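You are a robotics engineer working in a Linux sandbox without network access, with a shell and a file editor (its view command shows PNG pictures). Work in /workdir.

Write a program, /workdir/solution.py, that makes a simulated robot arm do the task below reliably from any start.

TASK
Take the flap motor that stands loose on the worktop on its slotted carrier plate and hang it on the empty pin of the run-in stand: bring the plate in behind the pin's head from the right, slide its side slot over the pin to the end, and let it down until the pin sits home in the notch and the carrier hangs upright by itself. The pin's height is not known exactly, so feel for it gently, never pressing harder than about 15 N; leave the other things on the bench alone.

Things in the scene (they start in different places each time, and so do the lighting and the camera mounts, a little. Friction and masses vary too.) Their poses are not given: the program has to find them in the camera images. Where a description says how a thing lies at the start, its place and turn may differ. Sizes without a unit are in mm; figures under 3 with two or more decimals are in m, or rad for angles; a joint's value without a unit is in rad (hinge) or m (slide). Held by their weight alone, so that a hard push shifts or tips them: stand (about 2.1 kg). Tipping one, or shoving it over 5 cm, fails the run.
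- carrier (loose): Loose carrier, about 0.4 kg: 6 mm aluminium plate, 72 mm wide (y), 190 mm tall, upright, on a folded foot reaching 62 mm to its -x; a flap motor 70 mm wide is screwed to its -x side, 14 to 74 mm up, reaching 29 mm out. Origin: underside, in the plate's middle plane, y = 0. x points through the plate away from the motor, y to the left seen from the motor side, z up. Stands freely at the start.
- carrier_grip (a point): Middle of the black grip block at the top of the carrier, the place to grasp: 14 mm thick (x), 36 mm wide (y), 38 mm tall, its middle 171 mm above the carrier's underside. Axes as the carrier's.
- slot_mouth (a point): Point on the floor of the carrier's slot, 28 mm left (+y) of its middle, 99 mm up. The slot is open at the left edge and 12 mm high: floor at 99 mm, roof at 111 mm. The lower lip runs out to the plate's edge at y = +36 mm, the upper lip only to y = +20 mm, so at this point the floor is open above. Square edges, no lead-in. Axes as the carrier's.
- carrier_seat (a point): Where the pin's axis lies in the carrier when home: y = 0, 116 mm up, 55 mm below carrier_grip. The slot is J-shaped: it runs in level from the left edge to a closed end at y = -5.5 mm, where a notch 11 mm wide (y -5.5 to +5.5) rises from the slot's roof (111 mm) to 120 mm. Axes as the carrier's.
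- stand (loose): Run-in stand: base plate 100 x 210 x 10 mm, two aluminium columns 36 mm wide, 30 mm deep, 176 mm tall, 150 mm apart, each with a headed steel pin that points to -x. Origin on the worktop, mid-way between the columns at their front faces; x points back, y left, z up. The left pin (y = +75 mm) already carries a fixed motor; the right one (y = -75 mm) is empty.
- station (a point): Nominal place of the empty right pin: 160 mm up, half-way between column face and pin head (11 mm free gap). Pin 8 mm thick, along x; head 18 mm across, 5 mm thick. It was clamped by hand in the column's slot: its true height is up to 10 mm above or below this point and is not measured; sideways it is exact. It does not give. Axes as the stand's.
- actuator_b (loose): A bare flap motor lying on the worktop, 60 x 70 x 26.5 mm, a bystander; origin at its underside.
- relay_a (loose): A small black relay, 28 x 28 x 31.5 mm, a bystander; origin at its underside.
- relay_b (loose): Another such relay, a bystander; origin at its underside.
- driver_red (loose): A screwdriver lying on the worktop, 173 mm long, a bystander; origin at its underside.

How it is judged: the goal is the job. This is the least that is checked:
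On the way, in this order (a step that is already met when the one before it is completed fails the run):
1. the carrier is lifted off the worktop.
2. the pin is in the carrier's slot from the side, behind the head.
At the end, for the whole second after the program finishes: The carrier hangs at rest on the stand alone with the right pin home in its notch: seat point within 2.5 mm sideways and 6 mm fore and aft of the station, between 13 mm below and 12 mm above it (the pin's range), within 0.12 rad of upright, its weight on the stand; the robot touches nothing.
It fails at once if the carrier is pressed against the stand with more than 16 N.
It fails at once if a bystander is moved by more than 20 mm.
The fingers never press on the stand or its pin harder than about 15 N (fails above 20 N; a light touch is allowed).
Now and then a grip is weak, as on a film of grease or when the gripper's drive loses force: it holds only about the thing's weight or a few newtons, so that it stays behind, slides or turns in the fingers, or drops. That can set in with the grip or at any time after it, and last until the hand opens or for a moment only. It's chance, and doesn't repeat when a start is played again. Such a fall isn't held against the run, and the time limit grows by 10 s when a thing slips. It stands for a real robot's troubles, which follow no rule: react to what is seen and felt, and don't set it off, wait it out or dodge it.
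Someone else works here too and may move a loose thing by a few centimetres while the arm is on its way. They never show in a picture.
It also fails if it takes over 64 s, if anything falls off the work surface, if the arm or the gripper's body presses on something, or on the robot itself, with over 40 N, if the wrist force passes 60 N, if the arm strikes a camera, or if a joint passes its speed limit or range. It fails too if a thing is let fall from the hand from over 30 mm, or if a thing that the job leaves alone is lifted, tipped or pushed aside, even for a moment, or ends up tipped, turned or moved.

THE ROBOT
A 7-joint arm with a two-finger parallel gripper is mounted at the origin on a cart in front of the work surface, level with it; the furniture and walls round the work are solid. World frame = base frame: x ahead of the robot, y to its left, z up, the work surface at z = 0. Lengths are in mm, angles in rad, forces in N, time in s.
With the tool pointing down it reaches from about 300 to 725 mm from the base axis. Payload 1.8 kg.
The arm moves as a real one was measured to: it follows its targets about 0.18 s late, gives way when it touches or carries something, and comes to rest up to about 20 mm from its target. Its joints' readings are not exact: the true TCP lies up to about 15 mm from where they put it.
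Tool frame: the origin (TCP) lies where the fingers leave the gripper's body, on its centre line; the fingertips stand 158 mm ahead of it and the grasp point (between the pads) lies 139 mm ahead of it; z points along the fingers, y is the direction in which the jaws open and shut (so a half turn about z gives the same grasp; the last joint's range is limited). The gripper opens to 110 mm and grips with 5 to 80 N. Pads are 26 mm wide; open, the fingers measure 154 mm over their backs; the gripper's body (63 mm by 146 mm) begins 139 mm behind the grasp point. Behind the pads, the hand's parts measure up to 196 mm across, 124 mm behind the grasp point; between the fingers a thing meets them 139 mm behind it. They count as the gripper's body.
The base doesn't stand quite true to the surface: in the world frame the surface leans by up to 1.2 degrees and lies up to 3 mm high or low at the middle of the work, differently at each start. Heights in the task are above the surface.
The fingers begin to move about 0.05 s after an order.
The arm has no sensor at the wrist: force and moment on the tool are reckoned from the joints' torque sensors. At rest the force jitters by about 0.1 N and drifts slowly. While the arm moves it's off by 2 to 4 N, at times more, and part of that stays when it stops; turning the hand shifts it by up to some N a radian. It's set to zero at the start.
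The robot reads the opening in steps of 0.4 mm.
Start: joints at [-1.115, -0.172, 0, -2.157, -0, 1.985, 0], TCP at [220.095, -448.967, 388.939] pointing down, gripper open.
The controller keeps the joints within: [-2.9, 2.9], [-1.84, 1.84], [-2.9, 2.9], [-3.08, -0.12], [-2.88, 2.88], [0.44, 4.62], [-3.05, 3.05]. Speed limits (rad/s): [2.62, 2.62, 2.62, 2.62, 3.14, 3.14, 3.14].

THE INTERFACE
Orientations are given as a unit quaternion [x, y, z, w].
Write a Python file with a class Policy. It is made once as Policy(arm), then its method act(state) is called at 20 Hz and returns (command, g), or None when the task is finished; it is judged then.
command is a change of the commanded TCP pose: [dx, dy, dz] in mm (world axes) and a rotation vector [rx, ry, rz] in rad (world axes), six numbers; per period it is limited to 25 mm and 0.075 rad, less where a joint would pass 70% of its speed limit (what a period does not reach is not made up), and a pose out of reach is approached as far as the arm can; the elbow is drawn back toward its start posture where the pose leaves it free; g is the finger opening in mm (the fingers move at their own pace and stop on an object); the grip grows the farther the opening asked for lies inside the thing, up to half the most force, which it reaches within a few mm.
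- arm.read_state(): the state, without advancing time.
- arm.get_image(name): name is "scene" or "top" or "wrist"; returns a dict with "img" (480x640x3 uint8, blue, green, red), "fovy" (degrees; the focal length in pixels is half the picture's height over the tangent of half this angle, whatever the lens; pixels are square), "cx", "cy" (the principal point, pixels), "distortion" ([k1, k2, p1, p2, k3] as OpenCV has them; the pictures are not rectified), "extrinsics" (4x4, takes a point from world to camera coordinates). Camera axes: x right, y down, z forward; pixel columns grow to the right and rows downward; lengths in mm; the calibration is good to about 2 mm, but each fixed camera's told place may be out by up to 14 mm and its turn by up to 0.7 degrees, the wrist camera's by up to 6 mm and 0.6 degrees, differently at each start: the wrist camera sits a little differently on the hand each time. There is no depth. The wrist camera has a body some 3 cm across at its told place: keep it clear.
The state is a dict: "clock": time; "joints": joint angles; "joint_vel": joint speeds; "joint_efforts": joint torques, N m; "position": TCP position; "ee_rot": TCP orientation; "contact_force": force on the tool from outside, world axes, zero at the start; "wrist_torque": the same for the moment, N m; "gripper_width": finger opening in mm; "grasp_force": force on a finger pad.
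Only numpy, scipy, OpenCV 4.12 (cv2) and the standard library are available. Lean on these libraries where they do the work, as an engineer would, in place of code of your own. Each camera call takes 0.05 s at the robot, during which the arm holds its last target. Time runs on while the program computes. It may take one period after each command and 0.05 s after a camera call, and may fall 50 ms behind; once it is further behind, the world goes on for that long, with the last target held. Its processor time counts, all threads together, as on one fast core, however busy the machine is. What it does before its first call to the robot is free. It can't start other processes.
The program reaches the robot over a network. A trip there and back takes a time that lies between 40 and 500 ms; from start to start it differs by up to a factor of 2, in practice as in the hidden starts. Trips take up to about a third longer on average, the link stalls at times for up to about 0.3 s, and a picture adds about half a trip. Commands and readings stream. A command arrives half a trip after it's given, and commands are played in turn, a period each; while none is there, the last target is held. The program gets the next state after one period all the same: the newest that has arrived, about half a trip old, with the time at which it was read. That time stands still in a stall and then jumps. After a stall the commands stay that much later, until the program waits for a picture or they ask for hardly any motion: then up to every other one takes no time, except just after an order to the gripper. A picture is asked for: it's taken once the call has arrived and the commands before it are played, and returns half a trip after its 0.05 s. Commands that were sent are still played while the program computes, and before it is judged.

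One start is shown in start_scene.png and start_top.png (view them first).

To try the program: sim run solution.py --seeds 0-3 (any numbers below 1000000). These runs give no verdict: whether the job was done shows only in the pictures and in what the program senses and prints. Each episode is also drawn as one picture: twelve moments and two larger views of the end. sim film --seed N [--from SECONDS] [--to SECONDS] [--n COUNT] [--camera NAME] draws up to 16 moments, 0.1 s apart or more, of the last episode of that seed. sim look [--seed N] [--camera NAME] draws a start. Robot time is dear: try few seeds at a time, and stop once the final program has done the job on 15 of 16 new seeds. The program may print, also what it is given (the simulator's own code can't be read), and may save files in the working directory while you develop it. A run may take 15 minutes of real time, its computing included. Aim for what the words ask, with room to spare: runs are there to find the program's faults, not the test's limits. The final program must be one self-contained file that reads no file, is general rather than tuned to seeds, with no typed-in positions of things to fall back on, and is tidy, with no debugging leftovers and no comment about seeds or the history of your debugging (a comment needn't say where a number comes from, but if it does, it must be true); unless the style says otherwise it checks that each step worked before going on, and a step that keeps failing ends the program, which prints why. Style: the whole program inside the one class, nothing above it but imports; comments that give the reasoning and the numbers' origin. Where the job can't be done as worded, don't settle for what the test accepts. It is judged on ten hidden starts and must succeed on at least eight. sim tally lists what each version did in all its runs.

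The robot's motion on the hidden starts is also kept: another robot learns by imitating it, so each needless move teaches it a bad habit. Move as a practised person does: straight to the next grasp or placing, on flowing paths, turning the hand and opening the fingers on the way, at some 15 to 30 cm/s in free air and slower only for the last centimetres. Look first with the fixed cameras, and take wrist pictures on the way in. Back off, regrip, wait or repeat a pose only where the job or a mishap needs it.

View /workdir/start_scene.png

View /workdir/start_top.png

```bash
cd /workdir; ls -la; sim --help; sim run --help; sim film --help; sim look --help; nproc; python3 -c "import scipy,numpy,cv2;print(scipy.__version__,numpy.__version__,cv2.__version__)"
```

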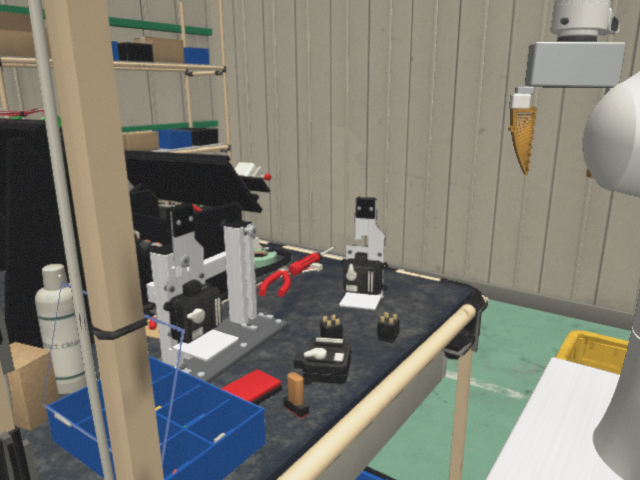

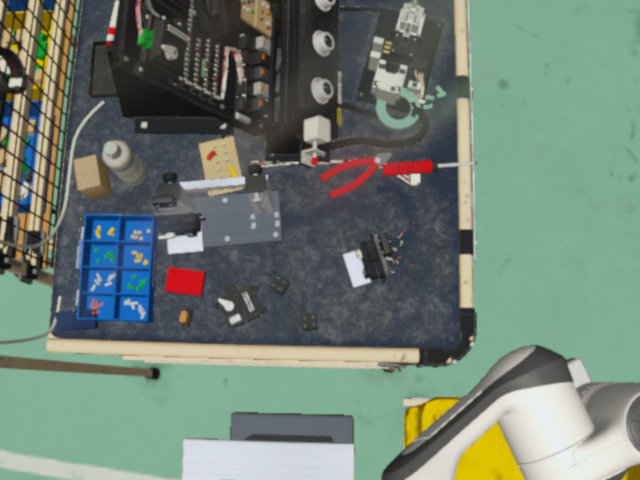

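```text
total 868
drwxr-xr-x  3 agent agent   4096 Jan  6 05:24 .
drwxr-xr-x 23 root  root    4096 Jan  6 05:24 ..
drwxr-xr-x  2 agent agent   4096 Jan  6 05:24 pics
-rw-r--r--  1 agent agent 460178 Jan  1  1970 start_scene.png
-rw-r--r--  1 agent agent 413201 Jan  1  1970 start_top.png
usage: sim [-h] {run,look,film,tally} ...

positional arguments:
  {run,look,film,tally}

options:
  -h, --help            show this help message and exit
usage: sim run [-h] [--seeds SEEDS] [--film] program

positional arguments:
  program

options:
  -h, --help     show this help message and exit
  --seeds SEEDS
  --film
usage: sim film [-h] [--seed SEED] [--from START] [--to STOP] [--n N]
                [--camera CAMERA]

options:
  -h, --help       show this help message and exit
  --seed SEED
  --from START
  --to STOP
  --n N
  --camera CAMERA
usage: sim look [-h] [--seed SEED] [--camera CAMERA]

options:
  -h, --help       show this help message and exit
  --seed SEED
  --camera CAMERA
4
1.16.1 2.3.5 4.12.0
```

```bash
cd /workdir; mkdir -p d; cat > grab.py <<'E'
import numpy as np, cv2, pickle, time, os
class Policy:
    def __init__(s, arm):
        s.arm=arm
        st=arm.read_state(); print(st)
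        D={}
        for n in ['scene','top','wrist']:
            D[n]=arm.get_image(n); print(n,{k:v for k,v in D[n].items() if k!='img'}, arm.read_state()['clock'])
        D['st']=st
        k=len([f for f in os.listdir('d') if f.startswith('g')])
        pickle.dump(D,open('d/g%d_%d.pkl'%(k,os.getpid()),'wb'))
    def act(s,st):
        return None
E
time sim run grab.py --seeds 0-1; ls d pics
```

```text
seed 0: ran (1.77 s)
  peaks (forces smoothed over 0.04 s; joint_speed as a share of its limit): {'wrist_N': 0.09, 'joint_speed': 0.0}
  printed:
    {'clock': 0.0, 'joints': array([-1.11500270e+00, -1.61257274e-01,  1.32026802e-05, -2.15627040e+00,
            1.20191964e-06,  1.98545593e+00,  4.82060569e-06]), 'joint_vel': array([-0.00190039, -0.00150656, -0.0013994 , -0.00081117,  0.00081173,
            0.0025441 ,  0.00165448]), 'joint_efforts': array([ -0.13820882, -28.55497383,  -0.32238466,  26.04849719,
             0.74538115,   2.87665749,  -0.03234173]), 'position': array([ 220.44077959, -449.66112924,  383.94427561]), 'ee_rot': array([ 0.84857206, -0.52905823, -0.0040553 , -0.00252772]), 'contact_force': array([0., 0., 0.]), 'wrist_torque': array([-0.00440378, -0.00284853, -0.00662398]), 'grasp_force': 0.0, 'gripper_width': 110.376}
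    scene {'fovy': 50.87455604568953, 'cx': 317.86813553551644, 'cy': 242.8170211826157, 'distortion': array([-0.01024484,  0.        ,  0.        ,  0.        ,  0.        ]), 'extrinsics': array([[-8.35414036e-01, -5.48791085e-01, -3.01949364e-02,
             3.50447857e+02],
           [-1.49098317e-01,  2.79162121e-01, -9.48598019e-01,
             2.21915504e+02],
           [ 5.29011419e-01, -7.87970085e-01, -3.15039781e-01,
             5.15551576e+02],
           [ 0.00000000e+00,  0.00000000e+00,  0.00000000e+00,
             1.00000000e+00]])} 0.1167
    top {'fovy': 35.340693374650684, 'cx': 323.90684778242644, 'cy': 239.32861728311903, 'distortion': array([-0.17793113,  0.        ,  0.        ,  0.        ,  0.        ]), 'extrinsics': array([[-1.00853051e-02, -9.99892297e-01, -1.06621011e-02,
            -8.01468684e+01],
           [-9.78734353e-01,  1.20554890e-02, -2.04777270e-01,
             5.50569330e+02],
           [ 2.04883752e-01,  8.37012335e-03, -9.78750524e-01,
             1.33022369e+03],
           [ 0.00000000e+00,  0.00000000e+00,  0.00000000e+00,
             1.00000000e+00]])} 0.25
    wrist {'fovy': 49.341997299900676, 'cx': 321.26633998159923, 'cy': 236.1597537612789, 'distortion': array([-0.00675682,  0.        ,  0.        ,  0.        ,  0.        ]), 'extrinsics': array([[-8.97286561e-01, -4.41448054e-01, -6.65288376e-04,
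            -1.77397611e+01],
           [-4.31046431e-01,  8.75817019e-01,  2.17125595e-01,
             4.57893492e+02],
           [-9.52670006e-02,  1.95110649e-01, -9.76143449e-01,
             5.59290504e+02],
           [ 0.00000000e+00,  0.00000000e+00,  0.00000000e+00,
             1.00000000e+00]])} 0.45
seed 1: ran (1.73 s)
  peaks (forces smoothed over 0.04 s; joint_speed as a share of its limit): {'wrist_N': 0.05, 'joint_speed': 0.0}
  printed:
    {'clock': 0.0, 'joints': array([-1.11499947e+00, -1.61266916e-01,  2.81286225e-06, -2.15627414e+00,
            5.35517700e-06,  1.98546001e+00, -1.22307784e-06]), 'joint_vel': array([-1.86857860e-03,  5.85958912e-04,  1.62208518e-03,  2.29115611e-03,
            1.19761763e-03,  1.27336418e-03, -6.21728242e-05]), 'joint_efforts': array([  0.41329301, -28.64568454,   0.31982521,  26.0416124 ,
             0.79307497,   2.87015608,  -0.03307559]), 'position': array([ 220.43773696, -449.66179878,  383.94769597]), 'ee_rot': array([ 0.84857138, -0.52905938, -0.00404961, -0.00252743]), 'contact_force': array([0., 0., 0.]), 'wrist_torque': array([ 0.00653661, -0.01495546,  0.00442472]), 'grasp_force': 0.0, 'gripper_width': 110.376}
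    scene {'fovy': 50.87455604568953, 'cx': 317.86813553551644, 'cy': 242.8170211826157, 'distortion': array([-0.01024484,  0.        ,  0.        ,  0.        ,  0.        ]), 'extrinsics': array([[-8.08783991e-01, -5.88067439e-01,  6.71881716e-03,
             3.91668415e+02],
           [-1.92770611e-01,  2.54294345e-01, -9.47720358e-01,
             2.27743559e+02],
           [ 5.55614927e-01, -7.67796244e-01, -3.19031315e-01,
             5.07366607e+02],
           [ 0.00000000e+00,  0.00000000e+00,  0.00000000e+00,
             1.00000000e+00]])} 0.1083
    top {'fovy': 35.340693374650684, 'cx': 323.90684778242644, 'cy': 239.32861728311903, 'distortion': array([-0.17793113,  0.        ,  0.        ,  0.        ,  0.        ]), 'extrinsics': array([[-1.87333639e-02, -9.99824375e-01, -5.29006415e-04,
            -8.23390458e+01],
           [-9.86013506e-01,  1.85622284e-02, -1.65628528e-01,
             5.08447643e+02],
           [ 1.65609259e-01, -2.58117202e-03, -9.86188071e-01,
             1.33852280e+03],
           [ 0.00000000e+00,  0.00000000e+00,  0.00000000e+00,
             1.00000000e+00]])} 0.2667
    wrist {'fovy': 49.341997299900676, 'cx': 321.26633998159923, 'cy': 236.1597537612789, 'distortion': array([-0.00675682,  0.        ,  0.        ,  0.        ,  0.        ]), 'extrinsics': array([[-8.97289722e-01, -4.41441624e-01, -6.68968580e-04,
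            -1.77359233e+01],
           [-4.31041609e-01,  8.75821263e-01,  2.17118048e-01,
             4.57895803e+02],
           [-9.52590467e-02,  1.95106146e-01, -9.76145125e-01,
             5.59287846e+02],
           [ 0.00000000e+00,  0.00000000e+00,  0.00000000e+00,
             1.00000000e+00]])} 0.4083
2 run
d:
g0_871.pkl
g1_870.pkl

pics:

real	0m5.815s
user	0m0.026s
sys	0m0.011s
```

```bash
cd /workdir; sim run grab.py --seeds 2-9 | grep -c ran; ls d pics; cat > show.py <<'E'
import pickle,glob,cv2,numpy as np
fs=sorted(glob.glob('d/g*.pkl'))
for n in ['scene','top']:
    ims=[]
    for f in fs[:9]:
        D=pickle.load(open(f,'rb')); im=D[n]['img'].copy()
        E=D[n]['extrinsics']; print(f,n,np.linalg.inv(E)[:3,3].round())
        cv2.putText(im,f,(5,20),0,0.6,(0,255,255),2); ims.append(im)
    cv2.imwrite('m_%s.png'%n,np.vstack([np.hstack(ims[i:i+3]) for i in (0,3,6)]))
D=pickle.load(open(fs[0],'rb'))
cv2.imwrite('w.png',D['wrist']['img'])
from scipy.spatial.transform import Rotation as R
T=np.eye(4);T[:3,:3]=R.from_quat(D['st']['ee_rot']).as_matrix();T[:3,3]=D['st']['position']
print(T.round(3));print((np.linalg.inv(T)@np.linalg.inv(D['wrist']['extrinsics'])).round(3))
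E
python3 show.py
```

View /workdir/m_scene.png

View /workdir/m_top.png

View /workdir/w.png

```text
8
d:
g0_871.pkl
g1_870.pkl
g2_909.pkl
g3_914.pkl
g4_911.pkl
g5_910.pkl
g6_944.pkl
g7_941.pkl
g8_950.pkl
g9_947.pkl

pics:
d/g0_871.pkl scene [ 79. 562. 375.]
d/g1_870.pkl scene [ 53. 537. 384.]
d/g2_909.pkl scene [ 44. 542. 381.]
d/g3_914.pkl scene [ 50. 558. 371.]
d/g4_911.pkl scene [ 68. 571. 403.]
d/g5_910.pkl scene [ 62. 567. 384.]
d/g6_944.pkl scene [ 34. 548. 374.]
d/g7_941.pkl scene [ 78. 575. 410.]
d/g8_950.pkl scene [ 50. 580. 371.]
d/g0_871.pkl top [ 278.  -88. 1404.]
d/g1_870.pkl top [ 266.  -98. 1414.]
d/g2_909.pkl top [ 243. -121. 1436.]
d/g3_914.pkl top [ 234. -109. 1423.]
d/g4_911.pkl top [ 275.  -87. 1399.]
d/g5_910.pkl top [ 235. -118. 1426.]
d/g6_944.pkl top [ 241. -107. 1397.]
d/g7_941.pkl top [ 259. -115. 1436.]
d/g8_950.pkl top [ 255.  -84. 1433.]
[[ 4.40000e-01 -8.98000e-01 -4.00000e-03  2.20438e+02]
 [-8.98000e-01 -4.40000e-01  9.00000e-03 -4.49662e+02]
 [-1.00000e-02 -0.00000e+00 -1.00000e+00  3.83948e+02]
 [ 0.00000e+00  0.00000e+00  0.00000e+00  1.00000e+00]]
[[ 1.0000e-03 -9.7800e-01 -2.0800e-01  6.7041e+01]
 [ 1.0000e+00  2.0000e-03 -0.0000e+00  1.7236e+01]
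 [ 1.0000e-03 -2.0800e-01  9.7800e-01 -6.3212e+01]
 [ 0.0000e+00  0.0000e+00  0.0000e+00  1.0000e+00]]
```

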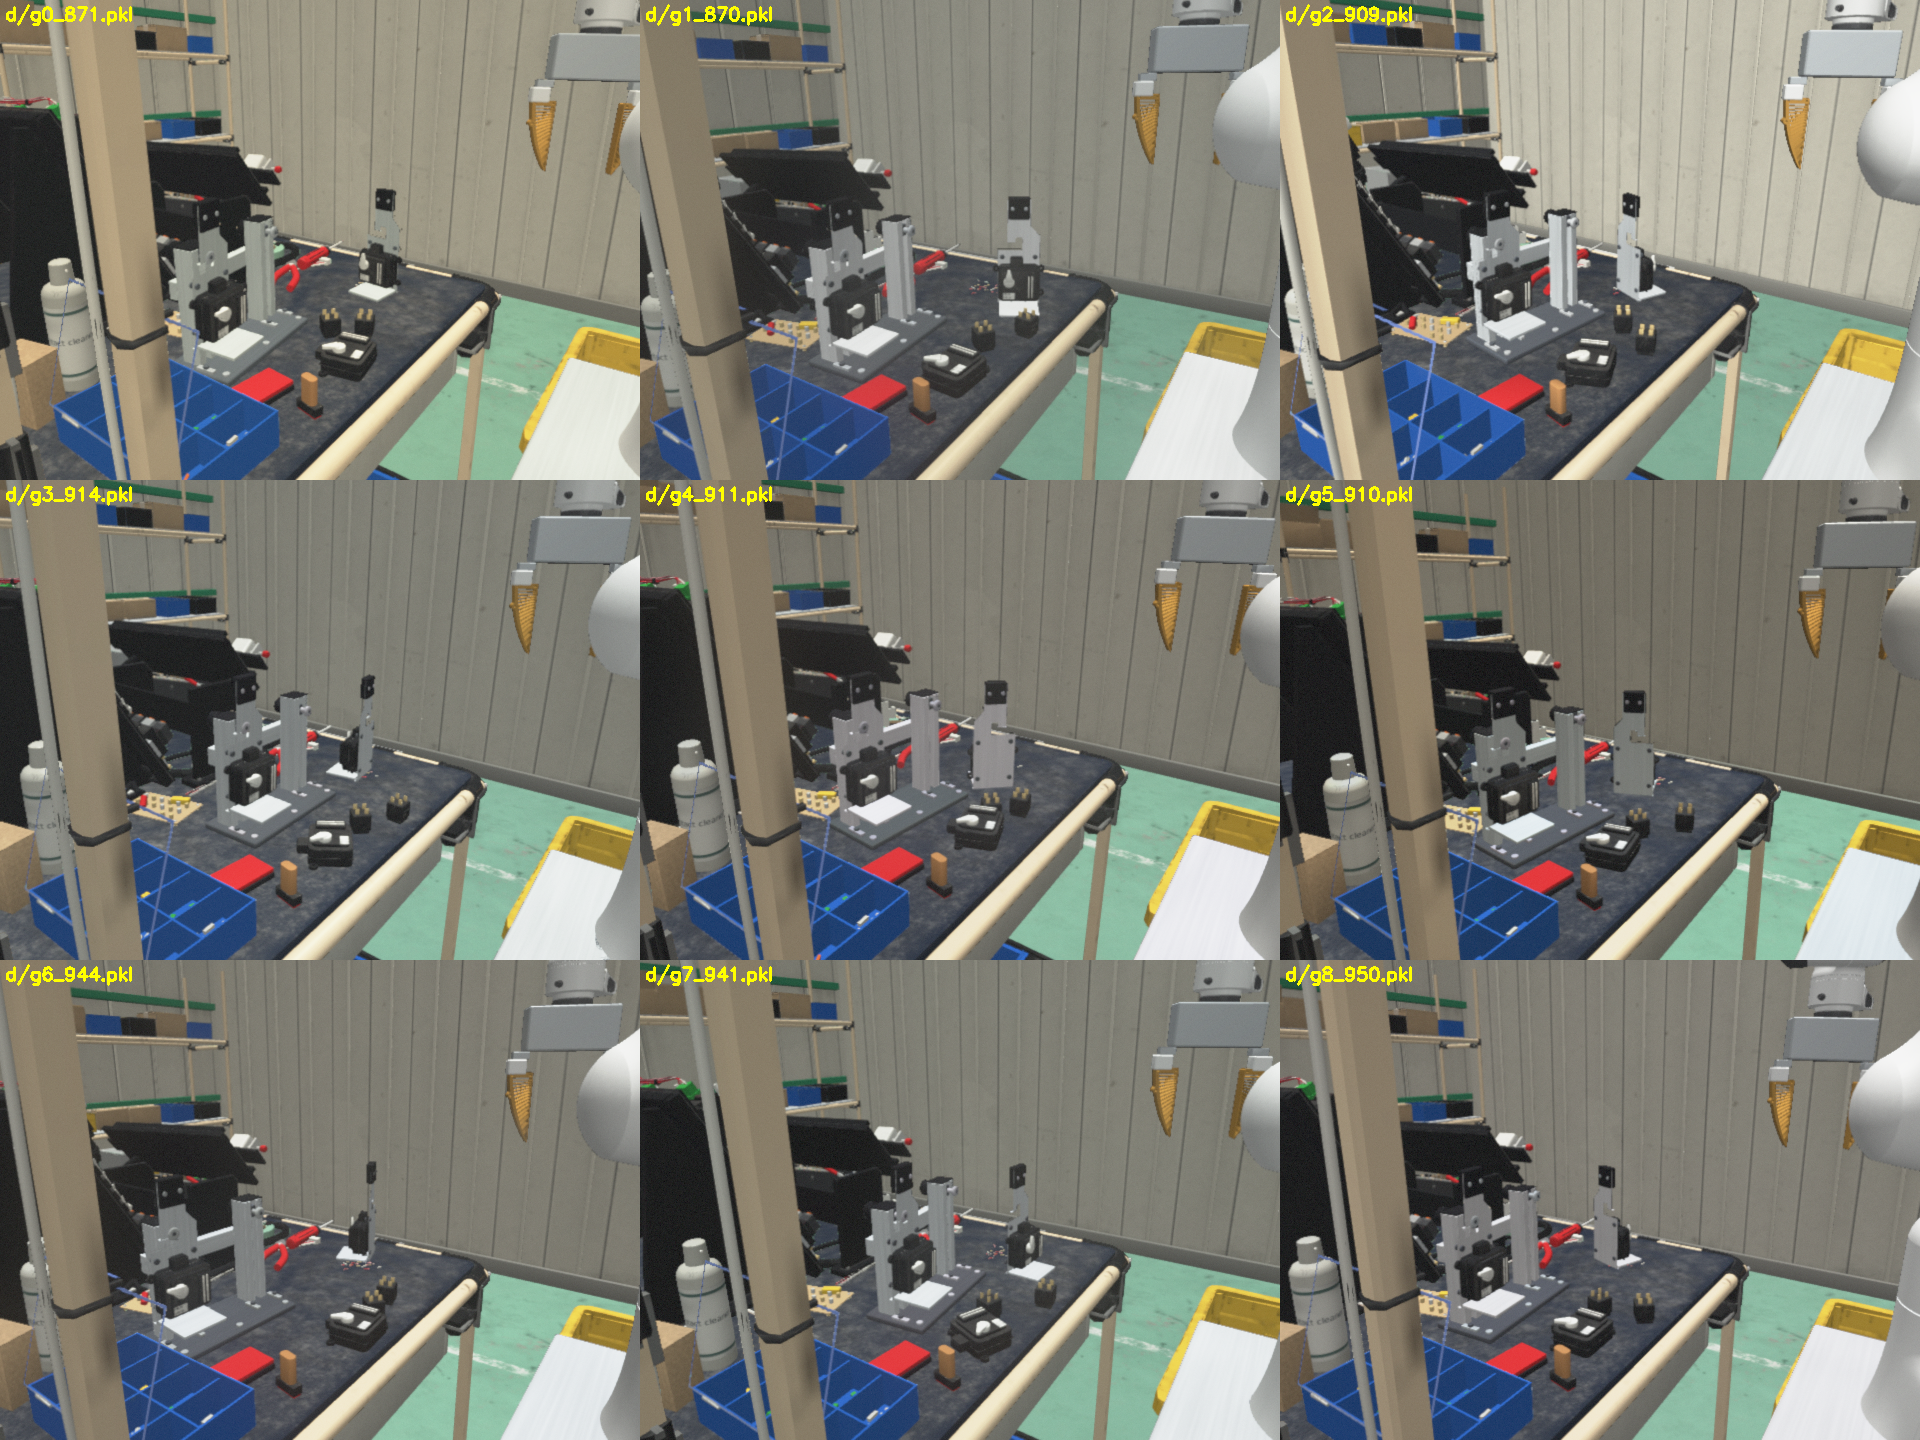

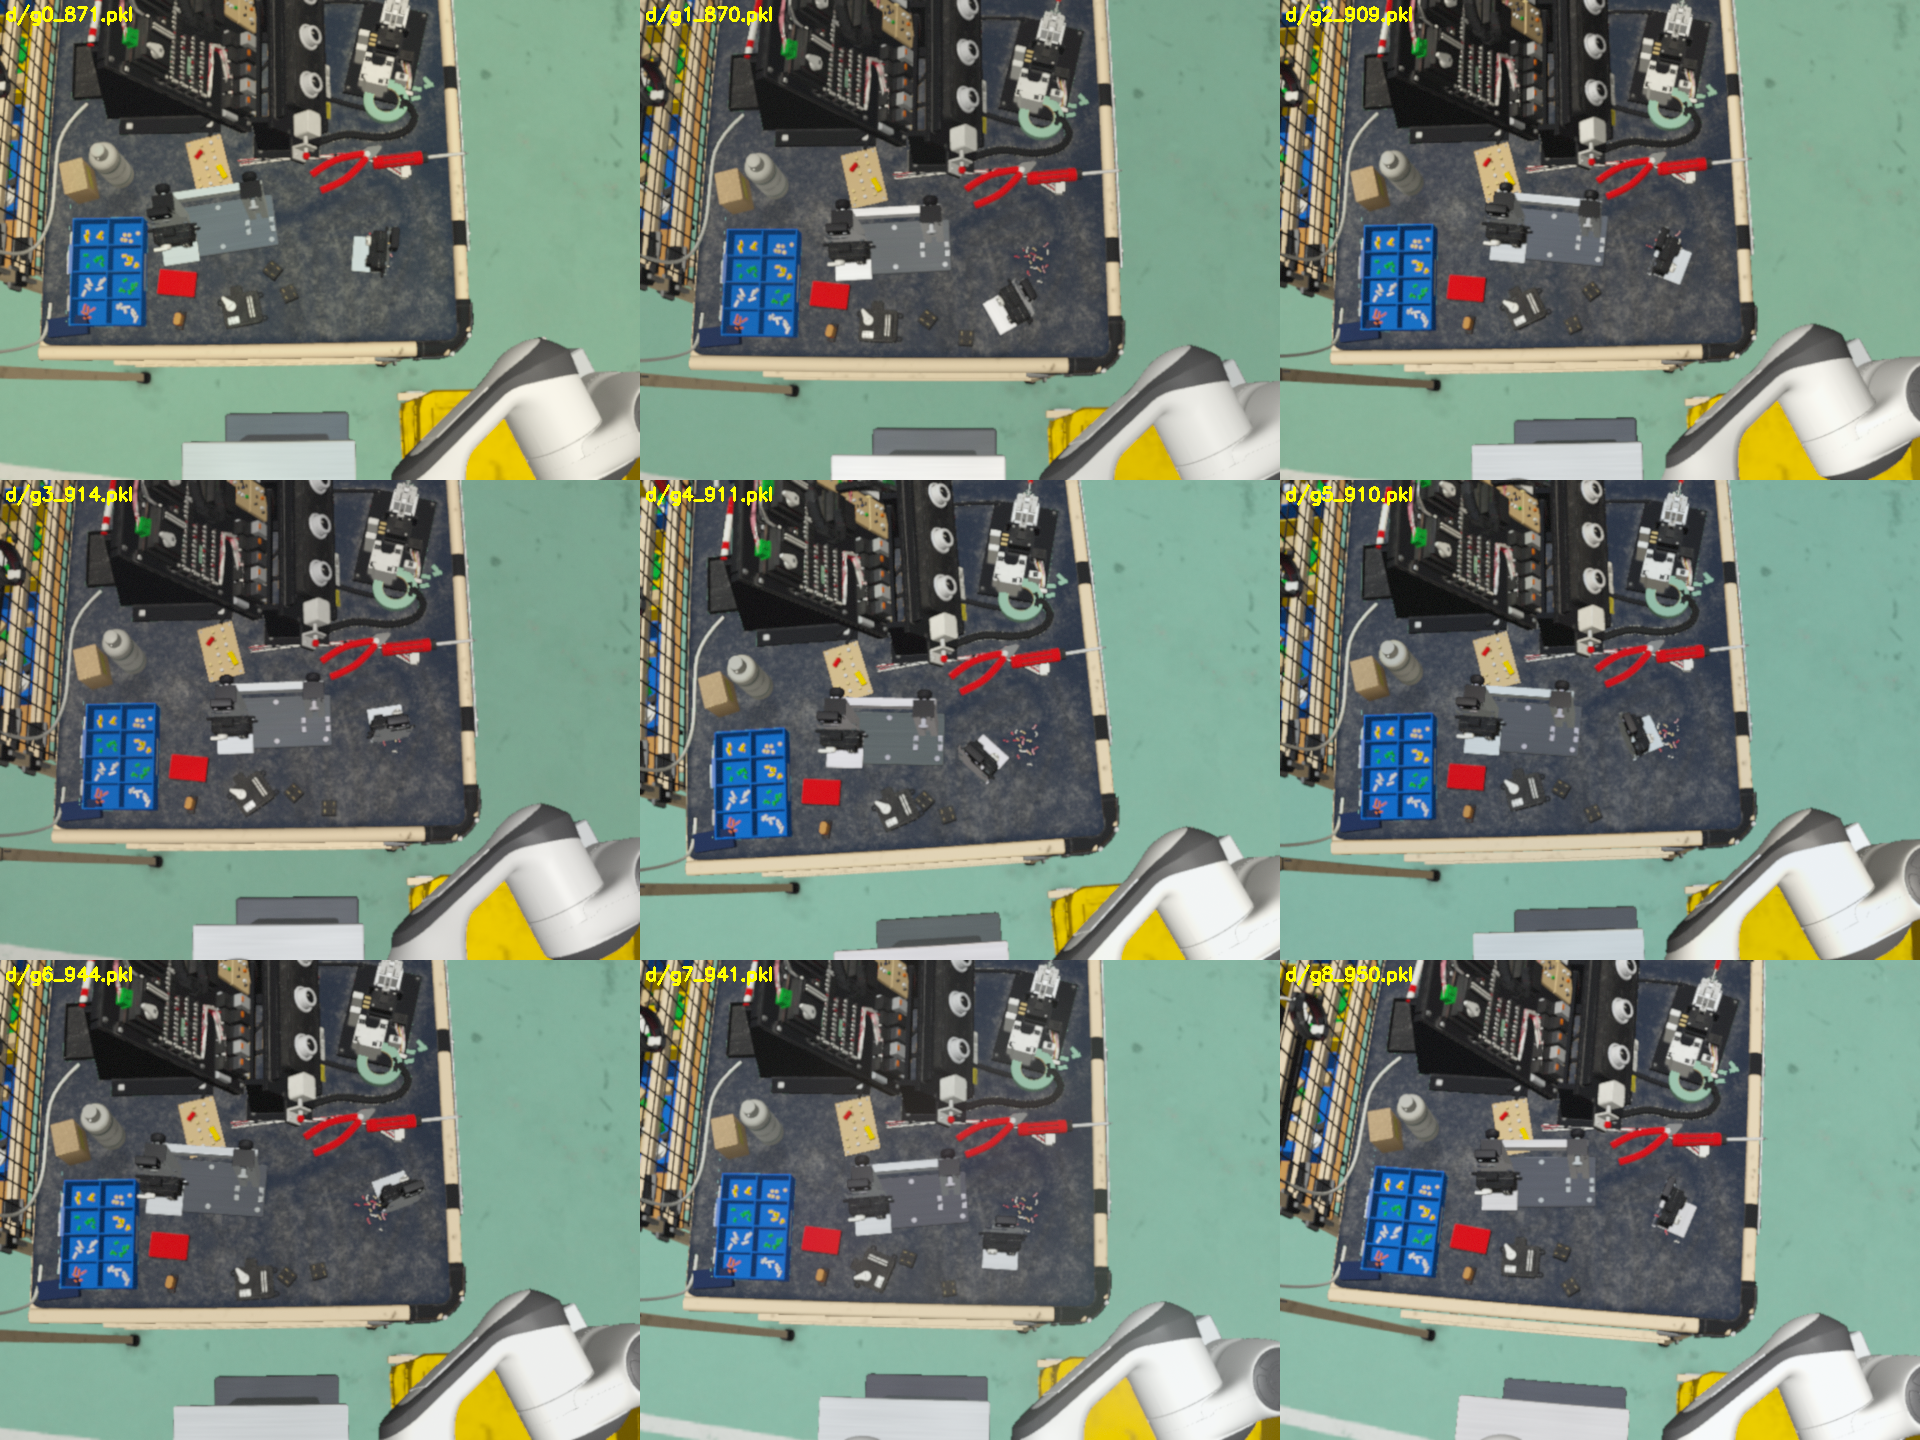

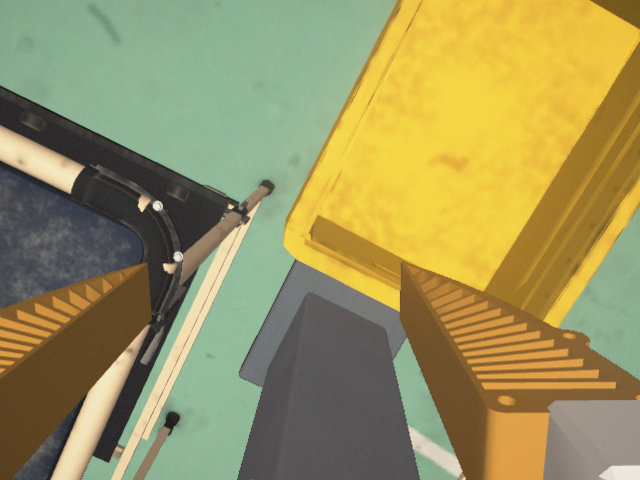

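```bash
cd /workdir; cat > u.py <<'E'
import numpy as np, cv2, pickle, glob
from scipy.spatial.transform import Rotation as R
def Kof(c):
    f=240/np.tan(np.radians(c['fovy'])/2); return np.array([[f,0,c['cx']],[0,f,c['cy']],[0,0,1]])
def ray(c,uv):
    p=cv2.undistortPoints(np.array(uv,float).reshape(-1,1,2),Kof(c),c['distortion']).reshape(-1,2)
    T=np.linalg.inv(c['extrinsics']); return T[:3,3],np.c_[p,np.ones(len(p))]@T[:3,:3].T
def onz(c,uv,z):
    o,d=ray(c,uv); return o+d*((z-o[2])/d[:,2])[:,None]
def proj(c,P):
    E=c['extrinsics']; Q=np.asarray(P,float).reshape(-1,3)@E[:3,:3].T+E[:3,3]
    return cv2.projectPoints(Q,np.zeros(3),np.zeros(3),Kof(c),c['distortion'])[0].reshape(-1,2)
E
python3 -c "
from u import *
D=pickle.load(open('d/g0_871.pkl','rb'))
c=D['top']
print(onz(c,[[393,240]],190),onz(c,[[360,255],[354,237],[352,271]],3),onz(c,[[251,189],[162,200]],176),onz(c,[[0,345],[460,350],[460,100],[50,100]],0))
a=cv2.resize(c['img'][160:300,130:430],None,fx=5,fy=5,interpolation=cv2.INTER_CUBIC)
b=cv2.resize(D['scene']['img'][170:400,140:440],None,fx=5,fy=5,interpolation=cv2.INTER_CUBIC)
cv2.imwrite('z.png',np.vstack([a,b]))
"
```

View /workdir/z.png

```text
[[ 478.77986373 -204.50949865  190.        ]] [[ 482.27321848 -159.26818436    3.        ]
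 [ 516.81134966 -148.8478752     3.        ]
 [ 452.26844826 -143.47826557    3.        ]] [[572.19836787  29.05745391 176.        ]
 [556.60629845 179.65893491 176.        ]] [[ 319.84124728  533.97877844    0.        ]
 [ 300.21482376 -341.45733207    0.        ]
 [ 787.88268721 -365.98091317    0.        ]
 [ 809.19642859  454.97302949    0.        ]]
```

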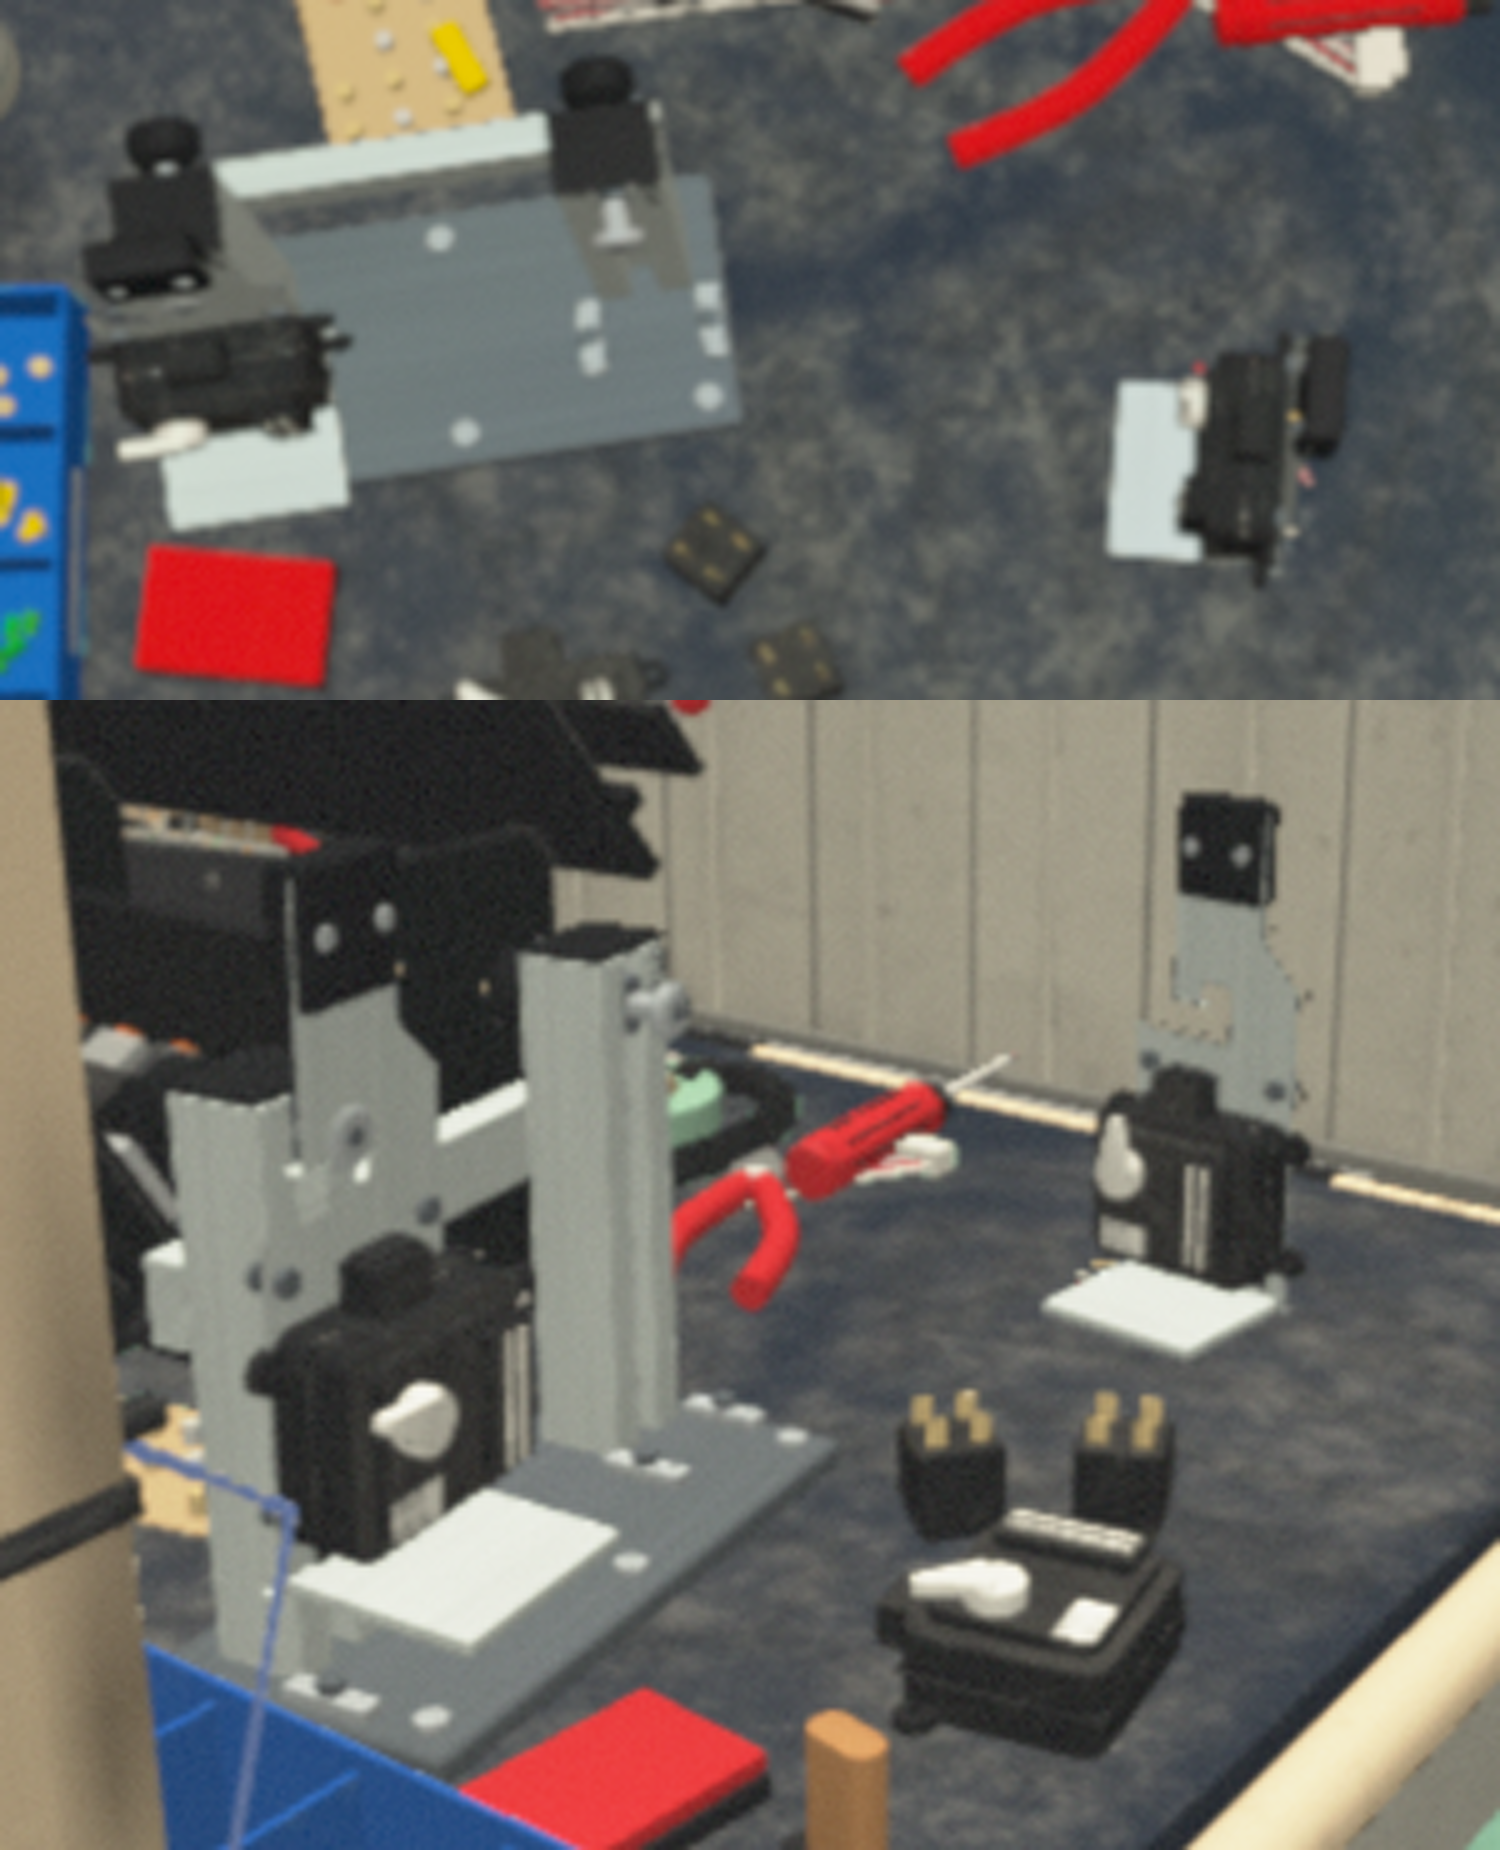

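```bash
cd /workdir; cat > ex1.py <<'E'
import numpy as np, cv2, pickle
from scipy.spatial.transform import Rotation as R
def down(psi,tilt=(0,0,0)): return R.from_rotvec(tilt)*R.from_euler('z',psi)*R.from_euler('x',np.pi)
class Policy:
    def __init__(s, arm):
        s.arm=arm; s.p=np.array([220.095,-448.967,388.939]); s.r=down(-1.115); s.g=110
        s.log=[]; s.pics=[]; s.gen=s.run()
    def move(s,p,r,g=None,v=200,w=1.0):
        p=np.array(p,float); p0=s.p.copy(); r0=s.r; rv=(r*r0.inv()).as_rotvec()
        T=max(np.linalg.norm(p-p0)/v*1.5,np.linalg.norm(rv)/w*1.5,0.4); n=int(T*20)
        if g is not None: s.g=g
        for i in range(1,n+1):
            u=i/n; u=u*u*(3-2*u)
            q=p0+(p-p0)*u; rr=R.from_rotvec(rv*u)*r0
            d=np.r_[q-s.p,(rr*s.r.inv()).as_rotvec()]; s.p=q; s.r=rr
            yield d
    def wait(s,n):
        for i in range(n): yield np.zeros(6)
    def pic(s,*names):
        D={n:s.arm.get_image(n) for n in names}; D['st']=s.arm.read_state(); D['cmd']=s.p.copy(); s.pics.append(D)
        print(len(s.pics)-1,D['st']['clock'],s.p.round(1),(D['st']['position']-s.p).round(1),(R.from_quat(D['st']['ee_rot'])*s.r.inv()).as_rotvec().round(3),D['st']['contact_force'].round(1),D['st']['joints'].round(2))
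    def run(s):
        s.pic('top','scene')
        for p,psi in [((440,-290,450),-0.5),((480,-203,450),-0.09),((480,-203,380),-0.09),((420,-203,380),-0.09),((420,-150,380),-0.09),((480,-240,380),-0.09),
                      ((500,-120,400),1.),((545,-60,400),1.7),((550,-20,390),1.7),((550,30,390),1.7),((500,0,390),1.7),((450,0,400),0),((530,80,420),1.7),((550,60,390),-1.4)]:
            if psi==-1.4: yield from s.move((550,60,420),down(0))
            yield from s.move(p,down(psi),60)
            yield from s.wait(16)
            s.pic('wrist','top','scene')
        pickle.dump((s.log,s.pics),open('d/ex1.pkl','wb'))
    def act(s,st):
        s.log.append((st,s.p.copy(),s.r.as_quat()))
        d=next(s.gen,None)
        return None if d is None else (d,s.g)
E
sim run ex1.py --seeds 0; ls pics; python3 -c "
from u import *
L,P=pickle.load(open('d/ex1.pkl','rb'))
ims=[p['wrist']['img'] for p in P[1:]]
cv2.imwrite('a.png',np.vstack([np.hstack(ims[0:3]),np.hstack(ims[3:6])]))
ims.append(ims[0]*0)
cv2.imwrite('b.png',np.vstack([np.hstack(ims[6:9]),np.hstack(ims[9:12]),np.hstack(ims[12:15])]))
"; python3 -c "import matplotlib"
```

View /workdir/a.png

View /workdir/b.png

```text
seed 0: ran (37.88 s)
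  peaks (forces smoothed over 0.04 s; joint_speed as a share of its limit): {'wrist_N': 1.75, 'joint_speed': 0.32}
  printed:
    0 0.25 [ 220.1 -449.   388.9] [ 0.3 -0.7 -5. ] [0.009 0.004 0.   ] [ 0.  -0.2 -0. ] [-1.12 -0.16  0.   -2.16  0.    1.99 -0.  ]
    1 3.5833 [ 440. -290.  450.] [ 0.7  0.4 -8.5] [-0.01  -0.007 -0.013] [-4.5 -0.8 -1.2] [-0.74 -0.12  0.15 -1.96  0.01  1.86 -0.08]
    2 5.5083 [ 480. -203.  450.] [ 5.1 -1.7 -8.8] [-0.006 -0.005 -0.012] [-8.7 -2.9 -0.8] [-0.55 -0.12  0.15 -1.96  0.01  1.85 -0.31]
    3 7.2333 [ 480. -203.  380.] [ 2.4  0.1 -9.1] [ 0.015  0.022 -0.01 ] [-8.2 -0.7 -0.3] [-0.5  -0.08  0.1  -2.09  0.01  1.99 -0.31]
    4 8.9083 [ 420. -203.  380.] [ 3.4 -0.5 -4.6] [ 0.013  0.022 -0.014] [-7.7 -2.1  0.4] [-0.5  -0.24  0.05 -2.26  0.01  1.99 -0.36]
    5 10.5833 [ 420. -150.  380.] [ 3.9 -3.2 -5.4] [0.003 0.027 0.015] [-8.  -3.6  0.6] [-0.43 -0.3   0.07 -2.32  0.02  1.99 -0.29]
    6 12.6083 [ 480. -240.  380.] [ 0.7  2.2 -9.3] [ 0.011  0.001 -0.016] [-6.7 -2.  -1.3] [-0.45 -0.05 -0.01 -2.06  0.01  2.01 -0.36]
    7 15.425 [ 500. -120.  400.] [10.5 -1.2 -8.4] [ 0.004 -0.002 -0.015] [ -9.8 -11.8  -1. ] [-0.29 -0.1   0.06 -2.07  0.01  1.97 -1.23]
    8 17.7333 [545. -60. 400.] [-0.3  1.5 -9.2] [ 0.007 -0.009 -0.016] [ -6.8 -15.4  -2.4] [-0.17 -0.03  0.06 -2.    0.01  1.97 -1.8 ]
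    9 19.3583 [550. -20. 390.] [-1.7 -0.3 -7.8] [0.009 0.007 0.012] [ -5.3 -14.7  -1.1] [-0.11 -0.02  0.07 -2.    0.01  1.97 -1.76]
    10 20.9833 [550.  30. 390.] [-2.1 -0.5 -7.8] [0.008 0.008 0.01 ] [ -4.8 -13.9  -1.1] [-0.03 -0.02  0.08 -2.    0.01  1.97 -1.66]
    11 22.7917 [500.   0. 390.] [ 4.9  0.5 -6.1] [ 0.005  0.02  -0.015] [ -5.5 -13.1  -0.7] [-0.03 -0.14  0.03 -2.13  0.01  1.97 -1.69]
    12 26.7917 [450.   0. 400.] [ 9.6 -2.3 -7.2] [-0.006  0.004  0.019] [-9.  -3.9  0.5] [-0.11 -0.3   0.1  -2.27  0.02  1.97 -0.04]
    13 30.7167 [530.  80. 420.] [-0.7  1.6 -9. ] [ 0.012 -0.007 -0.018] [ -6.  -13.   -1.1] [ 0.13 -0.08  0.02 -2.    0.01  1.93 -1.54]
    14 36.5583 [550.  60. 390.] [ 0.2  2.4 -3.2] [0.007 0.022 0.018] [ 0.4 -1.   0.2] [ 0.1   0.    0.01 -1.96  0.01  1.94  1.49]
seed 0 drawn, picture: /workdir/pics/film_11_0.png
1 run
film_11_0.png
Traceback (most recent call last):
  File "<string>", line 1, in <module>
    import matplotlib
ModuleNotFoundError: No module named 'matplotlib'
```

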